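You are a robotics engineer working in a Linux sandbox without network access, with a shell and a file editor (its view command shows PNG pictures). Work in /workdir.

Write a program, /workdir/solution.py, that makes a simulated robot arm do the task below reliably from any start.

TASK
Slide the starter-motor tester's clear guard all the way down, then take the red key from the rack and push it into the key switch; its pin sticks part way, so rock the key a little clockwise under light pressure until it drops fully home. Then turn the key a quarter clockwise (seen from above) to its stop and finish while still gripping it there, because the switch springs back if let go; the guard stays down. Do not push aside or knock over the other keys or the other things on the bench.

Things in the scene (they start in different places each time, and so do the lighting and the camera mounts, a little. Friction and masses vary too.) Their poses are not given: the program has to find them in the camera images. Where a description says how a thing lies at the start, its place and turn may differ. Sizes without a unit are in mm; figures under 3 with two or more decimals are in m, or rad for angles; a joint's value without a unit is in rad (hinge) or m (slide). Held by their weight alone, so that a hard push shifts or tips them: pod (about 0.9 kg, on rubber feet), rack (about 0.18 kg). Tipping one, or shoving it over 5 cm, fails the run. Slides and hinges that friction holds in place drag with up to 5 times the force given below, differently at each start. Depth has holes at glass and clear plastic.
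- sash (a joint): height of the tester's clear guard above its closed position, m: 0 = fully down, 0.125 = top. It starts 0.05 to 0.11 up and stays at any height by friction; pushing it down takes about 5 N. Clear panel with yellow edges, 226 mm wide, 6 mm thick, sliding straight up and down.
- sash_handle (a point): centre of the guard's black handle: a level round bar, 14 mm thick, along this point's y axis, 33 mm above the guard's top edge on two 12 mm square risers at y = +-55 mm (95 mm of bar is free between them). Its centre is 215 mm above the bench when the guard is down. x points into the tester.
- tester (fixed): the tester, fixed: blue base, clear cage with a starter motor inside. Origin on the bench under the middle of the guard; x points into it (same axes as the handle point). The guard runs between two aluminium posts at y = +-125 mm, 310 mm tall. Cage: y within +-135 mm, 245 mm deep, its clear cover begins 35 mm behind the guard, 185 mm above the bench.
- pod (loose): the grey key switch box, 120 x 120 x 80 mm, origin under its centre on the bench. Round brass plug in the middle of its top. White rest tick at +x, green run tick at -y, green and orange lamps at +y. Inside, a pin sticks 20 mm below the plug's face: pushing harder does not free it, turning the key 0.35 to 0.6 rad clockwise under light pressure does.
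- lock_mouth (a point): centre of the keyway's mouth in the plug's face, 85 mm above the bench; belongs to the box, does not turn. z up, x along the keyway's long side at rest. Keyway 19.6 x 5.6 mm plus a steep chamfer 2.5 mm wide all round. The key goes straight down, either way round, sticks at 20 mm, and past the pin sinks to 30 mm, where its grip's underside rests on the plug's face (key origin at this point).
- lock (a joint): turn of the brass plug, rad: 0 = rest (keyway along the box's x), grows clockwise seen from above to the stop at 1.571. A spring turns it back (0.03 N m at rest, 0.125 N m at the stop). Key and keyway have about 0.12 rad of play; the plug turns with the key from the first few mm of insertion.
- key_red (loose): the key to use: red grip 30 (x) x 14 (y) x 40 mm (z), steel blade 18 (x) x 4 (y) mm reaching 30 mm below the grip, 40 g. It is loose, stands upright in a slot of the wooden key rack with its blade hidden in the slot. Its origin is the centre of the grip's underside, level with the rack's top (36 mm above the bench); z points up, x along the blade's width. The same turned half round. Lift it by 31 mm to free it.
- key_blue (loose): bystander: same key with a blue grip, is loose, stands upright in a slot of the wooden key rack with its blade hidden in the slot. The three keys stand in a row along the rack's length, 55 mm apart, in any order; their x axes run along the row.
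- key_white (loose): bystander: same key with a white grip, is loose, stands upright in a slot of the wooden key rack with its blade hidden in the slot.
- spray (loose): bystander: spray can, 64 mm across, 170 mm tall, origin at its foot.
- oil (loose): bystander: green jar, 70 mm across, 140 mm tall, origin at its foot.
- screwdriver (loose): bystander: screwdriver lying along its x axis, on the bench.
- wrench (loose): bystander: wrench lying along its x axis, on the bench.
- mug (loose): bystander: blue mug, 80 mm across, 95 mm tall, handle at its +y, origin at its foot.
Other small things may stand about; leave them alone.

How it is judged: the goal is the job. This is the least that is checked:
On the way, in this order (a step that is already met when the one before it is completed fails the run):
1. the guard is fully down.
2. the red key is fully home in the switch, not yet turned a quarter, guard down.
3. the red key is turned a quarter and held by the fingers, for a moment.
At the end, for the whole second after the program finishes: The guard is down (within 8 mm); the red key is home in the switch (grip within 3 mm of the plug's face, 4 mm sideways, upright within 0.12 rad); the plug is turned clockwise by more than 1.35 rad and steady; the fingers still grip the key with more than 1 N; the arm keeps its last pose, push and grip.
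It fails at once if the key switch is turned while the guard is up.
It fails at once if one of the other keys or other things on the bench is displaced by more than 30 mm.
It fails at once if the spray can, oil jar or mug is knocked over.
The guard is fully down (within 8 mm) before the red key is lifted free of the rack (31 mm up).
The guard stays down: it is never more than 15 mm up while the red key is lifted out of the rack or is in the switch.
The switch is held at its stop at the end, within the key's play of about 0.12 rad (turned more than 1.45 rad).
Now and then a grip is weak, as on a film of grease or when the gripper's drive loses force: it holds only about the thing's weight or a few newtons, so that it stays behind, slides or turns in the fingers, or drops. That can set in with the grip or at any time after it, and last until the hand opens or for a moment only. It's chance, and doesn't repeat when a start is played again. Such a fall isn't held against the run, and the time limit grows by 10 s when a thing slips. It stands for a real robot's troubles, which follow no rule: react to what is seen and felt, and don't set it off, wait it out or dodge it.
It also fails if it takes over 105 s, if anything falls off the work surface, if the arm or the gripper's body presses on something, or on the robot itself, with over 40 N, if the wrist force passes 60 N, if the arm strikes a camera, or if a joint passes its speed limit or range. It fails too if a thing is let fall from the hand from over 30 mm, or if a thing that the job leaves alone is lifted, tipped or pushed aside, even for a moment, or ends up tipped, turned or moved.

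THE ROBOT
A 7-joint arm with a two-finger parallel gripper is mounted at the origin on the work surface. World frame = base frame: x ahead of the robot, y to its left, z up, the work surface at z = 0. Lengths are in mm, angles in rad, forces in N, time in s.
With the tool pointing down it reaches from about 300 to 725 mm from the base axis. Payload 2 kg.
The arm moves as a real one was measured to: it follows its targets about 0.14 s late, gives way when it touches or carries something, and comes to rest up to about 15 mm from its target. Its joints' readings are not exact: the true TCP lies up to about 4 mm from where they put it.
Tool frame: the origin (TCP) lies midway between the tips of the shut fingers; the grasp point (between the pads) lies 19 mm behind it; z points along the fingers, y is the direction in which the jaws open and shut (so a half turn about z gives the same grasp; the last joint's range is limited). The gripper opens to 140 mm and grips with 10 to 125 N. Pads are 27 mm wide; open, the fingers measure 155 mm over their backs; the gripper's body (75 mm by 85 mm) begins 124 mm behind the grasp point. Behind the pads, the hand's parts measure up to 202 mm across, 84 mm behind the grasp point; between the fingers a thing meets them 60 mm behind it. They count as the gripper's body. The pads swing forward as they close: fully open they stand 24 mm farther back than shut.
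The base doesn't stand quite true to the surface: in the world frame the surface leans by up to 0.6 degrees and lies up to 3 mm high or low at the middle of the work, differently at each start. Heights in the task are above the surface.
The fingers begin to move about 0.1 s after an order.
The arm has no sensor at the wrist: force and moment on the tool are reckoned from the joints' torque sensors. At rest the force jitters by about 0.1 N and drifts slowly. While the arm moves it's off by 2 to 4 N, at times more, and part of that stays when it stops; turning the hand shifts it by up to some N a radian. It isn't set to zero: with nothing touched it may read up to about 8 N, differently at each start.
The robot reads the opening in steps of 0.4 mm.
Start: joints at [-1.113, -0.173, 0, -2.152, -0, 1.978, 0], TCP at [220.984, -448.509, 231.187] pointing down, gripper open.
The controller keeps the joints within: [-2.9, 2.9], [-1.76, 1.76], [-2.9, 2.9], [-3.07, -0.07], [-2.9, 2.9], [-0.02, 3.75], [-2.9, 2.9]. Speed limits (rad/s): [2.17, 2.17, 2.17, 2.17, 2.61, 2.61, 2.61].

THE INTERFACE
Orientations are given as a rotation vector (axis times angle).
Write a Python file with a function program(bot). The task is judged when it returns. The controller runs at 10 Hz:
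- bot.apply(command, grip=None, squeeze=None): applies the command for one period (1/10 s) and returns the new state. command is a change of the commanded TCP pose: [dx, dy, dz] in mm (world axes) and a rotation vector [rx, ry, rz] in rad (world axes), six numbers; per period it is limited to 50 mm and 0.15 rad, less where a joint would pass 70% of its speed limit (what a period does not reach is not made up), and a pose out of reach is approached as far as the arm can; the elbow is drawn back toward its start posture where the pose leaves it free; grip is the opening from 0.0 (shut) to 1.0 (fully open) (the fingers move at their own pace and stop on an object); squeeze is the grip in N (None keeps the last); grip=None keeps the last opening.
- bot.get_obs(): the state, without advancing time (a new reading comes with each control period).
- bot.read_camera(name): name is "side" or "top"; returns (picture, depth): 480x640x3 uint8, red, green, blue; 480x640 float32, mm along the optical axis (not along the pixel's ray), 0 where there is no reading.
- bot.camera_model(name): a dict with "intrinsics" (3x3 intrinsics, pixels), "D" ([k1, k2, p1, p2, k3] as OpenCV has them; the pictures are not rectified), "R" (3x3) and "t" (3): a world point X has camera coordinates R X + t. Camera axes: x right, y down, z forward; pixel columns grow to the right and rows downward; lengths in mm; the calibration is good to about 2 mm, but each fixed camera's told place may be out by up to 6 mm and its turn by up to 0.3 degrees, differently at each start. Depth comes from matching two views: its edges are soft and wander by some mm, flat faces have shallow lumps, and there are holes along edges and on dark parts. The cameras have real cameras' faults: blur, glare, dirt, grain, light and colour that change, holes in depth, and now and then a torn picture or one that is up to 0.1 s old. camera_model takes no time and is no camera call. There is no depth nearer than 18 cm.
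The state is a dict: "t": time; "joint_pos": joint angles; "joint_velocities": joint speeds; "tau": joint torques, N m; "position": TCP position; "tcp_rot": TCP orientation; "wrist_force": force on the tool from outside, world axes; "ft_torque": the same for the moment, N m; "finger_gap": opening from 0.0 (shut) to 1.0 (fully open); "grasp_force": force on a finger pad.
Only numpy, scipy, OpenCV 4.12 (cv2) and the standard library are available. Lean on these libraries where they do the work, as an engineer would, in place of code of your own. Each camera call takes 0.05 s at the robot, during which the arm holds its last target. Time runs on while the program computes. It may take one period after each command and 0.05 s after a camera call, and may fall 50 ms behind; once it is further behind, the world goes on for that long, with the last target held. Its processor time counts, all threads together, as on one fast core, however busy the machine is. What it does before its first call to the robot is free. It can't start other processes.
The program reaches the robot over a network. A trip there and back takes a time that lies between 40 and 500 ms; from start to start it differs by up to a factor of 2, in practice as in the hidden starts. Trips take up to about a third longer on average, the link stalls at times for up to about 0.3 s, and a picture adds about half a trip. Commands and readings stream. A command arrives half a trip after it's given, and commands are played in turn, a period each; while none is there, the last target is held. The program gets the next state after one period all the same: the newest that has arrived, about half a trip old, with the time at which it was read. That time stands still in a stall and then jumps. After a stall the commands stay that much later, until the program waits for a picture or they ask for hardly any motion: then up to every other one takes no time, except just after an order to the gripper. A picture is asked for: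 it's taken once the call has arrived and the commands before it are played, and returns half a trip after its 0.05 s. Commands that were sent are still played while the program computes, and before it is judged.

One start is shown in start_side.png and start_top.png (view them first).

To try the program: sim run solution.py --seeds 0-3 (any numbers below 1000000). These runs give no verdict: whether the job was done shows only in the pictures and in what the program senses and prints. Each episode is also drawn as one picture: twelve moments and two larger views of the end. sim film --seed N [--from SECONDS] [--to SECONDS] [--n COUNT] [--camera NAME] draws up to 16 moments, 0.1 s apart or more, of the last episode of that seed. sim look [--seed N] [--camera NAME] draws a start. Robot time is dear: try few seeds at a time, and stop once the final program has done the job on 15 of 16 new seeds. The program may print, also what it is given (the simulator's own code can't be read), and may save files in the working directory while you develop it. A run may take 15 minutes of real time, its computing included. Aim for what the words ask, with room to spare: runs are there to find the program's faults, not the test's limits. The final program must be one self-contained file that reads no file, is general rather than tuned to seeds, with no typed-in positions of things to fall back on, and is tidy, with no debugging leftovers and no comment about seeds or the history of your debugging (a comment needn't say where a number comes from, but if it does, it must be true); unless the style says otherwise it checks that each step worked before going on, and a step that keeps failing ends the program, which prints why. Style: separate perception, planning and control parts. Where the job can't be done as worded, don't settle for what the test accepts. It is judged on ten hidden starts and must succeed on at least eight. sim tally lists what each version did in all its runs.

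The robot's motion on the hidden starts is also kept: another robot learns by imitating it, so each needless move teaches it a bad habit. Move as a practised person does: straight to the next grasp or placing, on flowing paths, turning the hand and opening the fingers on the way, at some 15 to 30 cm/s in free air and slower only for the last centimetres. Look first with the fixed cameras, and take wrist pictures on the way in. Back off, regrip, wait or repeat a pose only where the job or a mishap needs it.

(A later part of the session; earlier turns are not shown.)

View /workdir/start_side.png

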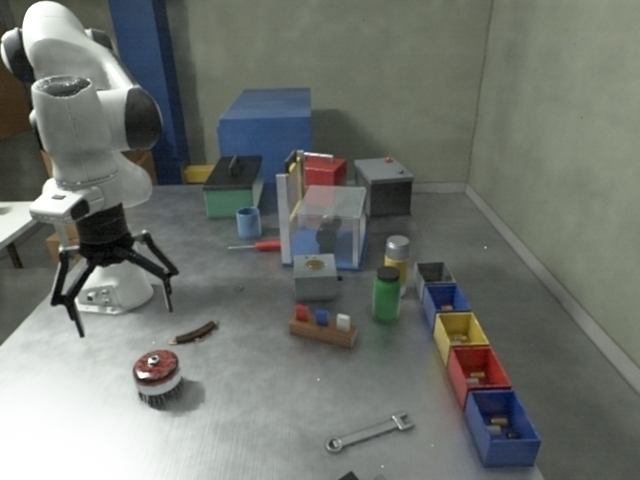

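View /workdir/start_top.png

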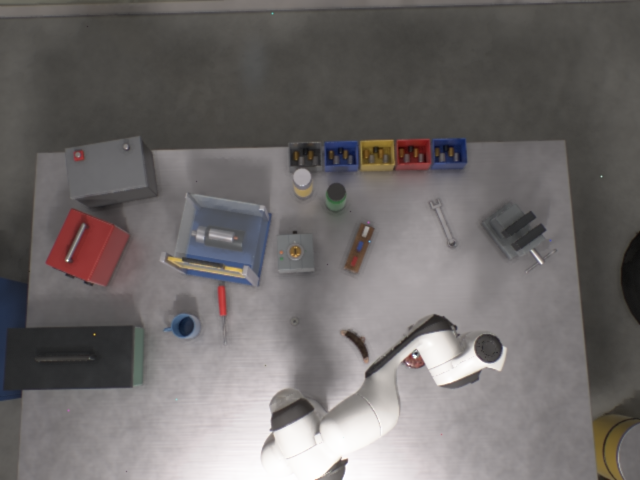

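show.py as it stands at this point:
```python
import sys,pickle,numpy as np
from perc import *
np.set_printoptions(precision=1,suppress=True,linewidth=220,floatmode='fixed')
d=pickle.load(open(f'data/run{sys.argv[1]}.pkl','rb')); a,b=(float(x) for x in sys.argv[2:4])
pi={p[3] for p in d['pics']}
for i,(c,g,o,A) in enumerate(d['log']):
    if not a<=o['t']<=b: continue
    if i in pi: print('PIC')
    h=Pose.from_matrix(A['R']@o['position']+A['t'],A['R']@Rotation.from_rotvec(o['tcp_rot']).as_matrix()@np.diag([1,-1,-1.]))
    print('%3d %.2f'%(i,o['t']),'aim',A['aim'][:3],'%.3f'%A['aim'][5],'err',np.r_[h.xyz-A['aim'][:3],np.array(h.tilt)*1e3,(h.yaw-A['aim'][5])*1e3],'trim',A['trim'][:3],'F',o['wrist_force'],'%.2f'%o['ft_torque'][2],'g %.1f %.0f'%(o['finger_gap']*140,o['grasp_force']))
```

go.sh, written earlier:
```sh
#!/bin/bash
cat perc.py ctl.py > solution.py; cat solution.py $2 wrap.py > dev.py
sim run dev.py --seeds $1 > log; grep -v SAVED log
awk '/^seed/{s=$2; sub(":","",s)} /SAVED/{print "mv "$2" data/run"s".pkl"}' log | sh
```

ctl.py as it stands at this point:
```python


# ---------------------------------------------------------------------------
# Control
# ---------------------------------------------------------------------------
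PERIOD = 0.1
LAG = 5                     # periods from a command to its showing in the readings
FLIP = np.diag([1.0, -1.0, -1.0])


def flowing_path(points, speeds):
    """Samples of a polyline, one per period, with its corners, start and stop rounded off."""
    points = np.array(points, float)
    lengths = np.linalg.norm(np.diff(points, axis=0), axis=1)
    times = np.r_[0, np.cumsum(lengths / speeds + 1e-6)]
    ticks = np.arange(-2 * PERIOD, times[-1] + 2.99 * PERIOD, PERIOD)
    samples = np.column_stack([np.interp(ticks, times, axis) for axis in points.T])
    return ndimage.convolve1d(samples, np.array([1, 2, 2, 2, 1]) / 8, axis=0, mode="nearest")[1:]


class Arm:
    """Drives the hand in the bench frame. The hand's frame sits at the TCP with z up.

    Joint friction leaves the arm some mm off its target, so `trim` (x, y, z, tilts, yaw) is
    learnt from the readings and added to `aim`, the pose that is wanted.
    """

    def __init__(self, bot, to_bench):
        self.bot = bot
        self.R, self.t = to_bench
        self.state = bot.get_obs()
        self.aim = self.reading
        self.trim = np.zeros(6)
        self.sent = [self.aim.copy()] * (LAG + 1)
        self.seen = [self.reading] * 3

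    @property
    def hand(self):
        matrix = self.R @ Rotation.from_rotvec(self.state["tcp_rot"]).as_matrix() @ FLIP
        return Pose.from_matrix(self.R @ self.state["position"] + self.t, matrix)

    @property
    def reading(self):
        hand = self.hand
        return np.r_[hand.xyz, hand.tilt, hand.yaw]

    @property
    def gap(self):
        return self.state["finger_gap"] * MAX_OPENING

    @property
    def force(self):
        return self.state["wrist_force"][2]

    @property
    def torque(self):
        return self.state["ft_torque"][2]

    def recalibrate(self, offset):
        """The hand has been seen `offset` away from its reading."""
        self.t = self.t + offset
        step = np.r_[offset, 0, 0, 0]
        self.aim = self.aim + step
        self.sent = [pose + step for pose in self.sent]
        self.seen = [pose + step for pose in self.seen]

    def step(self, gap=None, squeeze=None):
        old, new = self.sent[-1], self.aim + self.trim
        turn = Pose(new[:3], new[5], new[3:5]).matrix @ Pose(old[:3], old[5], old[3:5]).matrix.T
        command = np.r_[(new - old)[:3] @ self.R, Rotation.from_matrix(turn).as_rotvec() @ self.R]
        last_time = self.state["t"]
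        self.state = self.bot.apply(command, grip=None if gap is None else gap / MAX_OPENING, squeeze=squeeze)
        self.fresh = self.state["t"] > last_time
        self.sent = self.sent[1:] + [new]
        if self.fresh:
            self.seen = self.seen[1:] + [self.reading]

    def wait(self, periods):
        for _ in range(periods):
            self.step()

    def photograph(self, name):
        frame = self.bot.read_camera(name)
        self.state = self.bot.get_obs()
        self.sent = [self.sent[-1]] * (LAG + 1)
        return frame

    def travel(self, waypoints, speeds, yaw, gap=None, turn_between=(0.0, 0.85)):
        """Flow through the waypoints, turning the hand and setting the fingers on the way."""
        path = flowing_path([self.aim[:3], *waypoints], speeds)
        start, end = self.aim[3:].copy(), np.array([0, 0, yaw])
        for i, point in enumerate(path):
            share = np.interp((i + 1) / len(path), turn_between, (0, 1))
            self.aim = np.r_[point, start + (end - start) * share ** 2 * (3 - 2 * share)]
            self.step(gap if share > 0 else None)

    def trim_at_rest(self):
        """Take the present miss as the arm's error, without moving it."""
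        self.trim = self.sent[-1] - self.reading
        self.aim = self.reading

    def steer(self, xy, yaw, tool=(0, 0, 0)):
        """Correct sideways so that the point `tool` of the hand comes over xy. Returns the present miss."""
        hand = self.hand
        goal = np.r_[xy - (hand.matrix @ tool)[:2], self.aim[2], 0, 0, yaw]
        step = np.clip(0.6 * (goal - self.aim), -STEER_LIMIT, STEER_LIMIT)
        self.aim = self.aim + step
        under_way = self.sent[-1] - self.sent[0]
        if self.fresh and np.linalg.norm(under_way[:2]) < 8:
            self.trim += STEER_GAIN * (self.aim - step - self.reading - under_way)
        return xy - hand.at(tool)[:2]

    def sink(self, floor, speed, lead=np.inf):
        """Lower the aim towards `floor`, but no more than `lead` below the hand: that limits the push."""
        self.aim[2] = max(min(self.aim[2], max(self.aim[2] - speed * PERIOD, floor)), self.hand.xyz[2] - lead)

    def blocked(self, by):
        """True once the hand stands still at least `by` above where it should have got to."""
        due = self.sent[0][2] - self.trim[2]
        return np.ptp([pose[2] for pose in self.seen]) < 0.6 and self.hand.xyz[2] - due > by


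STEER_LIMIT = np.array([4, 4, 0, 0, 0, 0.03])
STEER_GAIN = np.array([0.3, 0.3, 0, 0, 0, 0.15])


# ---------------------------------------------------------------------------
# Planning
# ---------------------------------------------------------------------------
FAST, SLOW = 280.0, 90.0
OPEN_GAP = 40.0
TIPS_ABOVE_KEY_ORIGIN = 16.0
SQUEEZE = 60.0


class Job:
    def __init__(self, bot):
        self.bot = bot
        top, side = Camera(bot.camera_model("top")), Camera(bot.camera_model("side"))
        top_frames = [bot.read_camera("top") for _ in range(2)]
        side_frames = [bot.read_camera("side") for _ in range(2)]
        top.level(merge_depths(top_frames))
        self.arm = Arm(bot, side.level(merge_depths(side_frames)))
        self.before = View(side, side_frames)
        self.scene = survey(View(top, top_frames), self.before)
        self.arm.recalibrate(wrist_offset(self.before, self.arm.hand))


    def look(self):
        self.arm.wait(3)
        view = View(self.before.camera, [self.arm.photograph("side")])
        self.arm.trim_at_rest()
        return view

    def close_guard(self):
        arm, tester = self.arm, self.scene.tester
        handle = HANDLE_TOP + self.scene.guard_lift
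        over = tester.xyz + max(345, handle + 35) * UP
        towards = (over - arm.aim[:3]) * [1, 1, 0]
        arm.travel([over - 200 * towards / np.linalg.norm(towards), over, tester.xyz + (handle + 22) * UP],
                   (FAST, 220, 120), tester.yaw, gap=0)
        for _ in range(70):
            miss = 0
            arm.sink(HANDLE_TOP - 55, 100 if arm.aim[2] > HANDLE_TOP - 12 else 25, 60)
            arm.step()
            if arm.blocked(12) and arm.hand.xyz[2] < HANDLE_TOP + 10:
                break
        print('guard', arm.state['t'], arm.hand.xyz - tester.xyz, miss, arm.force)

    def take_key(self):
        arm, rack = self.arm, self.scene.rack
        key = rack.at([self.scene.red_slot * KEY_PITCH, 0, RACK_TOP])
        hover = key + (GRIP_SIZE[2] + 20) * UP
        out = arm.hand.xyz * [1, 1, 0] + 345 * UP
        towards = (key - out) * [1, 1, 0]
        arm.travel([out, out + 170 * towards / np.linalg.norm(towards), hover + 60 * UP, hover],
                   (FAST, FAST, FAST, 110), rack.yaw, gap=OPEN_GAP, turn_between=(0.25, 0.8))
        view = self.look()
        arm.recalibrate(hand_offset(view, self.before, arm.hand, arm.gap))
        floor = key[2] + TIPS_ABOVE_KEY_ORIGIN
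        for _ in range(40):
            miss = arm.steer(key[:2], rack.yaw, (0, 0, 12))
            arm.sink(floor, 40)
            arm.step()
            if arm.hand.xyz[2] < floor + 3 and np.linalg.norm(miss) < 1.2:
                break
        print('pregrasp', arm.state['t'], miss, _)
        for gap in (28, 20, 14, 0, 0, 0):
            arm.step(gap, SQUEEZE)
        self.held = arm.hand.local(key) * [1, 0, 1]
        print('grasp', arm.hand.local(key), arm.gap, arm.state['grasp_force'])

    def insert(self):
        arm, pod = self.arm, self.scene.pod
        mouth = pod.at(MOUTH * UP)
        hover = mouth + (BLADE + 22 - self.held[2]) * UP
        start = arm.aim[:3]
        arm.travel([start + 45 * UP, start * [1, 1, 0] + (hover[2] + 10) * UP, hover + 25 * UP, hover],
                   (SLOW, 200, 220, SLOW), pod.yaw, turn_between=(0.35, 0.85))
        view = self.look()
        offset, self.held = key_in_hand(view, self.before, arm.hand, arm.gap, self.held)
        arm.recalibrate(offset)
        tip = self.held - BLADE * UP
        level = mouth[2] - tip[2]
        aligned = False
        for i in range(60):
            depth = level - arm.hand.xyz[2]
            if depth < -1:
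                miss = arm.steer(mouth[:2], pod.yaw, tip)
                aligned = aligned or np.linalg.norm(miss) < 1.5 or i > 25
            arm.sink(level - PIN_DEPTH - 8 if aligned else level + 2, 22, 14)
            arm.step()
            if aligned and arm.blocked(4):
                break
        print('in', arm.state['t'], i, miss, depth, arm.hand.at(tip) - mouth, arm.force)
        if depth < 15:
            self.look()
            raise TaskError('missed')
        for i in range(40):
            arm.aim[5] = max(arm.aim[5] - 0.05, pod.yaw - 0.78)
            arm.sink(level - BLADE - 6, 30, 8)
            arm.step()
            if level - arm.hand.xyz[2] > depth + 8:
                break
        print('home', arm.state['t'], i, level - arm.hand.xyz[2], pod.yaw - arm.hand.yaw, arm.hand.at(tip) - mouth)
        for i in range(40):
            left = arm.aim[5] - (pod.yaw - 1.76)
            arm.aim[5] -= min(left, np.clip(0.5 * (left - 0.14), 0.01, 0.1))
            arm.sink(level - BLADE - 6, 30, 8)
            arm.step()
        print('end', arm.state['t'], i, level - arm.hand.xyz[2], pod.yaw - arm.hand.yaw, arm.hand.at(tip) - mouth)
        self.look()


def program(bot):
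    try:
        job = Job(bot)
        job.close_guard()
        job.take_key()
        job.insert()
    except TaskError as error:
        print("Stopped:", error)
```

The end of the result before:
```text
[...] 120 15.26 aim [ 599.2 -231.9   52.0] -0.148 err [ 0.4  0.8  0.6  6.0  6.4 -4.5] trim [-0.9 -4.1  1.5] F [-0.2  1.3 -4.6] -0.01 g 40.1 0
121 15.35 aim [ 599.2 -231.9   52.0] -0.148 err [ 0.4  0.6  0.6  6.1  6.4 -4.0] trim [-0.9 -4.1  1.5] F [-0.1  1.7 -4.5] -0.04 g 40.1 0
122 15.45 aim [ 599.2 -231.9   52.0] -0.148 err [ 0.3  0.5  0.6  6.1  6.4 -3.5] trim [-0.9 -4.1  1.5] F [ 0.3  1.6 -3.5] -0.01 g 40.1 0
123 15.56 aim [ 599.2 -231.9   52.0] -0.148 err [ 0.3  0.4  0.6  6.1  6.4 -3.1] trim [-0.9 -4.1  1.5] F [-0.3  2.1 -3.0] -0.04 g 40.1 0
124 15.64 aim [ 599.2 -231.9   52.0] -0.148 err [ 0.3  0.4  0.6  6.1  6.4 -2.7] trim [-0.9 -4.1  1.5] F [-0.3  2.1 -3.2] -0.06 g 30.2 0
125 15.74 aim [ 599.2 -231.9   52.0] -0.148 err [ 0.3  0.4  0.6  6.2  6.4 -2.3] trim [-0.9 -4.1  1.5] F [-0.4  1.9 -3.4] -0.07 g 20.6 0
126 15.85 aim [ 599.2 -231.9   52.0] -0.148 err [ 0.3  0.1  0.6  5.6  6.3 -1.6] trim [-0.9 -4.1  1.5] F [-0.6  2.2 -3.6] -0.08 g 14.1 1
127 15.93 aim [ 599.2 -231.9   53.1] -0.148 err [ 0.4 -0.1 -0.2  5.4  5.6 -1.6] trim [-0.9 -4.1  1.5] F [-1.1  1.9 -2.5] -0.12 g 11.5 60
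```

```bash
cd /workdir; cp ctl.py ctl_a.py; python3 - <<'E'
s=open('ctl.py').read()
s=s.replace('''        for i in range(40):
            arm.aim[5] = max(arm.aim[5] - 0.05, pod.yaw - 0.78)
            arm.sink(level - BLADE - 6, 30, 8)''','''        for i in range(90):
            arm.aim[5] = pod.yaw - np.interp(i, (0, 5, 45, 90), (0, 0.3, 0.9, 0.2))
            arm.sink(level - BLADE - 10, 30, 16)''').replace("1.76)","1.80)").replace("level - BLADE - 6, 30, 8","level - BLADE - 8, 30, 10")
open('ctl.py','w').write(s)
E
./go.sh 1; python3 show.py 1 20.5 100 | cut -c1-170 | awk 'NR<45||NR%2==0'
```

```text
seed 1: ran (28.65 s, 1.31 s of it while the program computed)
  peaks (forces smoothed over 0.04 s; joint_speed as a share of its limit): {'wrist_N': 24.37, 'joint_speed': 0.38}
  printed:
    guard 8.1167 [  4.62076568  -1.5786812  224.4319795 ] 0 15.460361414247384
    hand [-0.8 -1.3 -2. ] [-1.7  2.8] 0.71
    pregrasp 14.2417 [0.17559225 0.14939411] 14
    grasp [  0.17813713  -0.2985302  -16.73583101] 13.369999999999997 14.752608239650726
    key [ 1.6 -1.2  0.8] [-1.4 -1. ] 0.89
    in 20.8917 24 [-1.95349057  0.39132384] 19.18843923006878 [  2.02340713  -0.93911984 -19.19647318] 5.323188281401756
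    home 22.5917 16 28.71596596109501 0.40252277394292013 [  2.0234313   -0.66770274 -28.71260234]
    end 26.5917 39 29.05469502574715 1.7785254964313966 [  1.99707983  -0.87316007 -29.05281422]
seed 1 drawn, picture: /workdir/pics/film_19_1.png
1 run
173 20.58 aim [588.4 -62.0 103.7] -0.065 err [ 2.0 -0.8 10.4 18.2 -5.5  3.0] trim [ 4.6 -2.0  3.7] F [ 3.5 -0.2 -0.4] 0.08 g 11.5 59
174 20.68 aim [588.4 -62.0 103.7] -0.065 err [ 2.2 -0.8  8.8 17.8 -5.9  3.2] trim [ 4.6 -2.0  3.7] F [ 1.1 -1.1  4.8] -0.03 g 11.5 60
175 20.79 aim [588.4 -62.0 103.7] -0.065 err [ 2.2 -0.8  8.8 17.5 -5.9  3.3] trim [ 4.6 -2.0  3.7] F [ 0.1 -0.8  5.6] -0.04 g 11.5 60
176 20.89 aim [588.4 -62.0 103.7] -0.065 err [ 2.2 -0.8  8.8 17.1 -5.8  3.5] trim [ 4.6 -2.0  3.7] F [ 0.1 -1.0  5.3] -0.04 g 11.5 60
177 20.99 aim [588.4 -62.0 100.7] -0.065 err [ 2.2 -0.8 11.8 16.8 -5.7  3.6] trim [ 4.6 -2.0  3.7] F [ 0.4 -0.7  5.6] -0.02 g 11.5 60
178 21.09 aim [588.4 -62.0  97.7] -0.125 err [ 2.2 -0.8 14.8 16.5 -5.7 63.7] trim [ 4.6 -2.0  3.7] F [ 0.5 -1.0  5.8] -0.06 g 11.5 60
179 21.18 aim [588.4 -62.0  96.5] -0.185 err [  2.2  -0.8  16.0  16.2  -5.7 123.8] trim [ 4.6 -2.0  3.7] F [ 0.9 -1.1  5.5] -0.04 g 11.5 60
180 21.28 aim [588.4 -62.0  96.5] -0.245 err [  2.2  -0.8  16.0  15.8  -5.7 178.4] trim [ 4.6 -2.0  3.7] F [0.3 1.2 5.6] 0.12 g 11.5 60
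181 21.39 aim [588.4 -62.0  96.4] -0.305 err [  2.3  -0.6  15.9  14.9  -5.8 200.9] trim [ 4.6 -2.0  3.7] F [-0.7  2.6  7.6] 0.21 g 11.5 60
182 21.49 aim [588.4 -62.0  96.3] -0.365 err [  2.3  -0.2  15.9  13.7  -5.7 210.9] trim [ 4.6 -2.0  3.7] F [-1.1  3.8  7.5] 0.27 g 11.5 60
183 21.58 aim [588.4 -62.0  96.3] -0.380 err [  2.3  -0.0  16.0  12.4  -5.5 175.4] trim [ 4.6 -2.0  3.7] F [1.2 1.7 7.1] 0.26 g 11.5 60
184 21.69 aim [588.4 -62.0  96.2] -0.395 err [  2.3   0.0  16.0  10.8  -5.3 128.5] trim [ 4.6 -2.0  3.7] F [-1.4  1.4  6.5] 0.12 g 11.5 60
185 21.80 aim [588.4 -62.0  96.2] -0.410 err [ 2.3  0.0 15.8  9.4 -5.3 87.5] trim [ 4.6 -2.0  3.7] F [0.5 1.9 7.0] 0.24 g 11.5 60
186 21.87 aim [588.4 -62.0  96.0] -0.425 err [ 2.3  0.0 15.9  8.8 -5.4 80.7] trim [ 4.6 -2.0  3.7] F [-0.8  2.0  6.9] 0.19 g 11.5 60
187 21.99 aim [588.4 -62.0  95.9] -0.440 err [ 2.2  0.1 15.5  8.2 -5.8 67.8] trim [ 4.6 -2.0  3.7] F [0.1 0.8 0.2] 0.04 g 11.5 60
188 22.08 aim [588.4 -62.0  95.4] -0.455 err [ 2.1 -0.0 14.0  7.9 -6.7 65.6] trim [ 4.6 -2.0  3.7] F [1.8 1.2 2.7] 0.07 g 11.5 60
189 22.16 aim [588.4 -62.0  93.3] -0.470 err [ 2.1 -0.0 14.3  7.7 -7.3 67.5] trim [ 4.6 -2.0  3.7] F [1.2 1.6 2.9] 0.09 g 11.5 60
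190 22.29 aim [588.4 -62.0  91.7] -0.485 err [ 2.1  0.0 15.0  7.5 -7.3 61.3] trim [ 4.6 -2.0  3.7] F [1.2 0.8 3.5] 0.04 g 11.5 60
191 22.37 aim [588.4 -62.0  91.7] -0.500 err [ 2.1  0.0 14.9  7.4 -7.3 65.2] trim [ 4.6 -2.0  3.7] F [1.3 1.7 3.5] 0.13 g 11.5 60
192 22.48 aim [588.4 -62.0  91.7] -0.515 err [ 2.1  0.0 13.7  7.5 -7.7 64.5] trim [ 4.6 -2.0  3.7] F [2.3 1.4 2.0] 0.18 g 11.5 60
193 22.59 aim [588.4 -62.0  91.7] -0.530 err [ 2.1  0.0 11.3  7.4 -7.8 62.5] trim [ 4.6 -2.0  3.7] F [0.4 2.6 3.1] 0.14 g 11.5 60
194 22.69 aim [588.4 -62.0  93.0] -0.630 err [  2.3  -0.0   9.6   7.4  -8.1 147.9] trim [ 4.6 -2.0  3.7] F [0.2 2.1 6.3] 0.20 g 11.5 60
195 22.78 aim [588.4 -62.0  93.0] -0.730 err [  2.3  -0.0   9.6   7.5  -8.1 234.6] trim [ 4.6 -2.0  3.7] F [1.3 0.9 7.6] 0.22 g 11.5 60
196 22.88 aim [588.4 -62.0  93.0] -0.830 err [  2.3  -0.0   9.6   7.8  -8.1 311.7] trim [ 4.6 -2.0  3.7] F [0.8 2.5 8.0] 0.34 g 11.5 60
197 22.99 aim [588.4 -62.0  93.0] -0.930 err [  2.3  -0.1   9.6   8.4  -8.2 340.9] trim [ 4.6 -2.0  3.7] F [-1.9  0.7  7.2] 0.07 g 11.5 60
198 23.09 aim [588.4 -62.0  93.0] -1.030 err [  2.3  -0.1   9.6   7.8  -8.1 354.0] trim [ 4.6 -2.0  3.7] F [-0.9  1.8  6.9] 0.23 g 11.5 60
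199 23.18 aim [588.4 -62.0  93.0] -1.130 err [  2.3  -0.1   9.7   7.1  -8.1 367.4] trim [ 4.6 -2.0  3.7] F [-1.4  1.7  6.4] 0.21 g 11.5 60
200 23.28 aim [588.4 -62.0  93.0] -1.230 err [  2.3  -0.2   9.7   6.7  -8.1 369.8] trim [ 4.6 -2.0  3.7] F [-1.5  0.0  7.5] 0.18 g 11.5 60
201 23.39 aim [588.4 -62.0  93.0] -1.330 err [  2.3  -0.2   9.7   6.6  -8.2 362.6] trim [ 4.6 -2.0  3.7] F [-2.1 -0.6  4.4] 0.16 g 11.5 60
202 23.50 aim [588.4 -62.0  93.0] -1.430 err [  2.3  -0.2   9.7   6.6  -8.1 354.9] trim [ 4.6 -2.0  3.7] F [-3.0 -0.1  4.8] 0.12 g 11.5 60
203 23.59 aim [588.4 -62.0  93.0] -1.530 err [  2.2  -0.3   9.7   6.6  -8.1 363.5] trim [ 4.6 -2.0  3.7] F [-2.5 -1.5  4.2] 0.17 g 11.5 60
204 23.69 aim [588.4 -62.0  93.0] -1.627 err [  2.2  -0.3   9.7   6.6  -8.1 361.3] trim [ 4.6 -2.0  3.7] F [-1.6 -2.8  3.5] 0.27 g 11.5 60
205 23.79 aim [588.4 -62.0  93.0] -1.676 err [  2.1  -0.3   9.7   6.7  -8.0 310.3] trim [ 4.6 -2.0  3.7] F [-3.3 -2.6  4.5] 0.20 g 11.5 60
206 23.89 aim [588.4 -62.0  93.0] -1.701 err [  2.1  -0.3   9.7   6.7  -8.0 235.3] trim [ 4.6 -2.0  3.7] F [-4.0 -1.8  4.0] 0.15 g 11.5 60
207 23.97 aim [588.4 -62.0  93.0] -1.713 err [  2.0  -0.3   9.7   6.6  -8.0 176.0] trim [ 4.6 -2.0  3.7] F [-4.6 -1.5  4.6] 0.10 g 11.5 60
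208 24.08 aim [588.4 -62.0  93.0] -1.723 err [  2.0  -0.3   9.7   6.2  -7.9 105.3] trim [ 4.6 -2.0  3.7] F [-5.6 -4.4  3.1] 0.14 g 11.5 60
209 24.18 aim [588.4 -62.0  93.0] -1.733 err [ 2.0 -0.3  9.7  6.4 -7.9 74.1] trim [ 4.6 -2.0  3.7] F [-5.8 -1.6  6.7] 0.06 g 11.5 60
210 24.29 aim [588.4 -62.0  93.0] -1.743 err [ 2.0 -0.3  9.7  6.5 -7.9 58.6] trim [ 4.6 -2.0  3.7] F [-5.9 -1.7  5.4] 0.07 g 11.5 60
211 24.38 aim [588.4 -62.0  93.0] -1.753 err [ 2.0 -0.3  9.7  6.5 -7.9 55.6] trim [ 4.6 -2.0  3.7] F [-6.4 -1.0  4.9] 0.01 g 11.5 60
212 24.49 aim [588.4 -62.0  93.0] -1.763 err [ 2.0 -0.3  9.7  6.5 -7.8 51.3] trim [ 4.6 -2.0  3.7] F [-5.9 -1.6  4.1] 0.08 g 11.5 60
213 24.59 aim [588.4 -62.0  93.0] -1.773 err [ 2.0 -0.3  9.7  6.5 -7.8 50.4] trim [ 4.6 -2.0  3.7] F [-4.8 -2.2  4.6] 0.20 g 11.5 60
214 24.69 aim [588.4 -62.0  93.0] -1.783 err [ 1.9 -0.3  9.7  6.5 -7.8 50.0] trim [ 4.6 -2.0  3.7] F [-5.5 -1.2  5.5] 0.11 g 11.5 60
215 24.79 aim [588.4 -62.0  93.0] -1.793 err [ 1.9 -0.3  9.7  6.5 -7.8 49.7] trim [ 4.6 -2.0  3.7] F [-6.5 -2.0  5.5] 0.08 g 11.5 60
216 24.90 aim [588.4 -62.0  93.0] -1.803 err [ 1.9 -0.3  9.7  6.5 -7.8 48.6] trim [ 4.6 -2.0  3.7] F [-5.1 -3.2  5.8] 0.23 g 11.5 60
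218 25.09 aim [588.4 -62.0  93.0] -1.823 err [ 1.9 -0.3  9.7  6.5 -7.8 49.4] trim [ 4.6 -2.0  3.7] F [-4.7 -2.0  5.0] 0.26 g 11.5 60
220 25.30 aim [588.4 -62.0  93.0] -1.843 err [ 1.9 -0.3  9.7  6.5 -7.8 51.3] trim [ 4.6 -2.0  3.7] F [-5.3 -1.6  6.3] 0.28 g 11.5 60
222 25.49 aim [588.4 -62.0  93.0] -1.863 err [ 1.9 -0.2  9.7  6.6 -7.8 55.2] trim [ 4.6 -2.0  3.7] F [-6.0 -2.4  5.3] 0.35 g 11.5 60
224 25.68 aim [588.4 -62.0  93.0] -1.865 err [ 1.9 -0.2  9.7  6.6 -7.8 41.7] trim [ 4.6 -2.0  3.7] F [-5.2 -2.3  5.0] 0.52 g 11.5 60
226 25.89 aim [588.4 -62.0  93.0] -1.865 err [ 2.2 -0.2  9.8  6.5 -8.6 26.4] trim [ 4.6 -2.0  3.7] F [-4.5 -2.8  1.3] 0.25 g 11.5 60
228 26.08 aim [588.4 -62.0  93.0] -1.865 err [ 2.3 -0.2  9.7  7.1 -8.7 22.6] trim [ 4.6 -2.0  3.7] F [-3.2 -4.3  1.9] 0.46 g 11.5 60
230 26.29 aim [588.4 -62.0  93.0] -1.865 err [ 2.3 -0.2  9.7  8.1 -8.8 22.0] trim [ 4.6 -2.0  3.7] F [-3.6 -4.1  2.6] 0.43 g 11.5 60
232 26.49 aim [588.4 -62.0  93.0] -1.865 err [ 2.3 -0.2  9.7  9.0 -8.9 21.6] trim [ 4.6 -2.0  3.7] F [-4.0 -4.3  3.2] 0.44 g 11.5 60
234 26.69 aim [588.4 -62.0  93.0] -1.865 err [ 2.3 -0.2  9.6  9.8 -8.9 21.3] trim [ 4.6 -2.0  3.7] F [-4.1 -4.5  4.6] 0.47 g 11.5 60
236 26.80 aim [588.4 -62.0  93.0] -1.865 err [ 2.3 -0.2  9.6 10.2 -9.0 21.2] trim [ 4.6 -2.0  3.7] F [-4.2 -5.0  5.2] 0.48 g 11.5 60
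```

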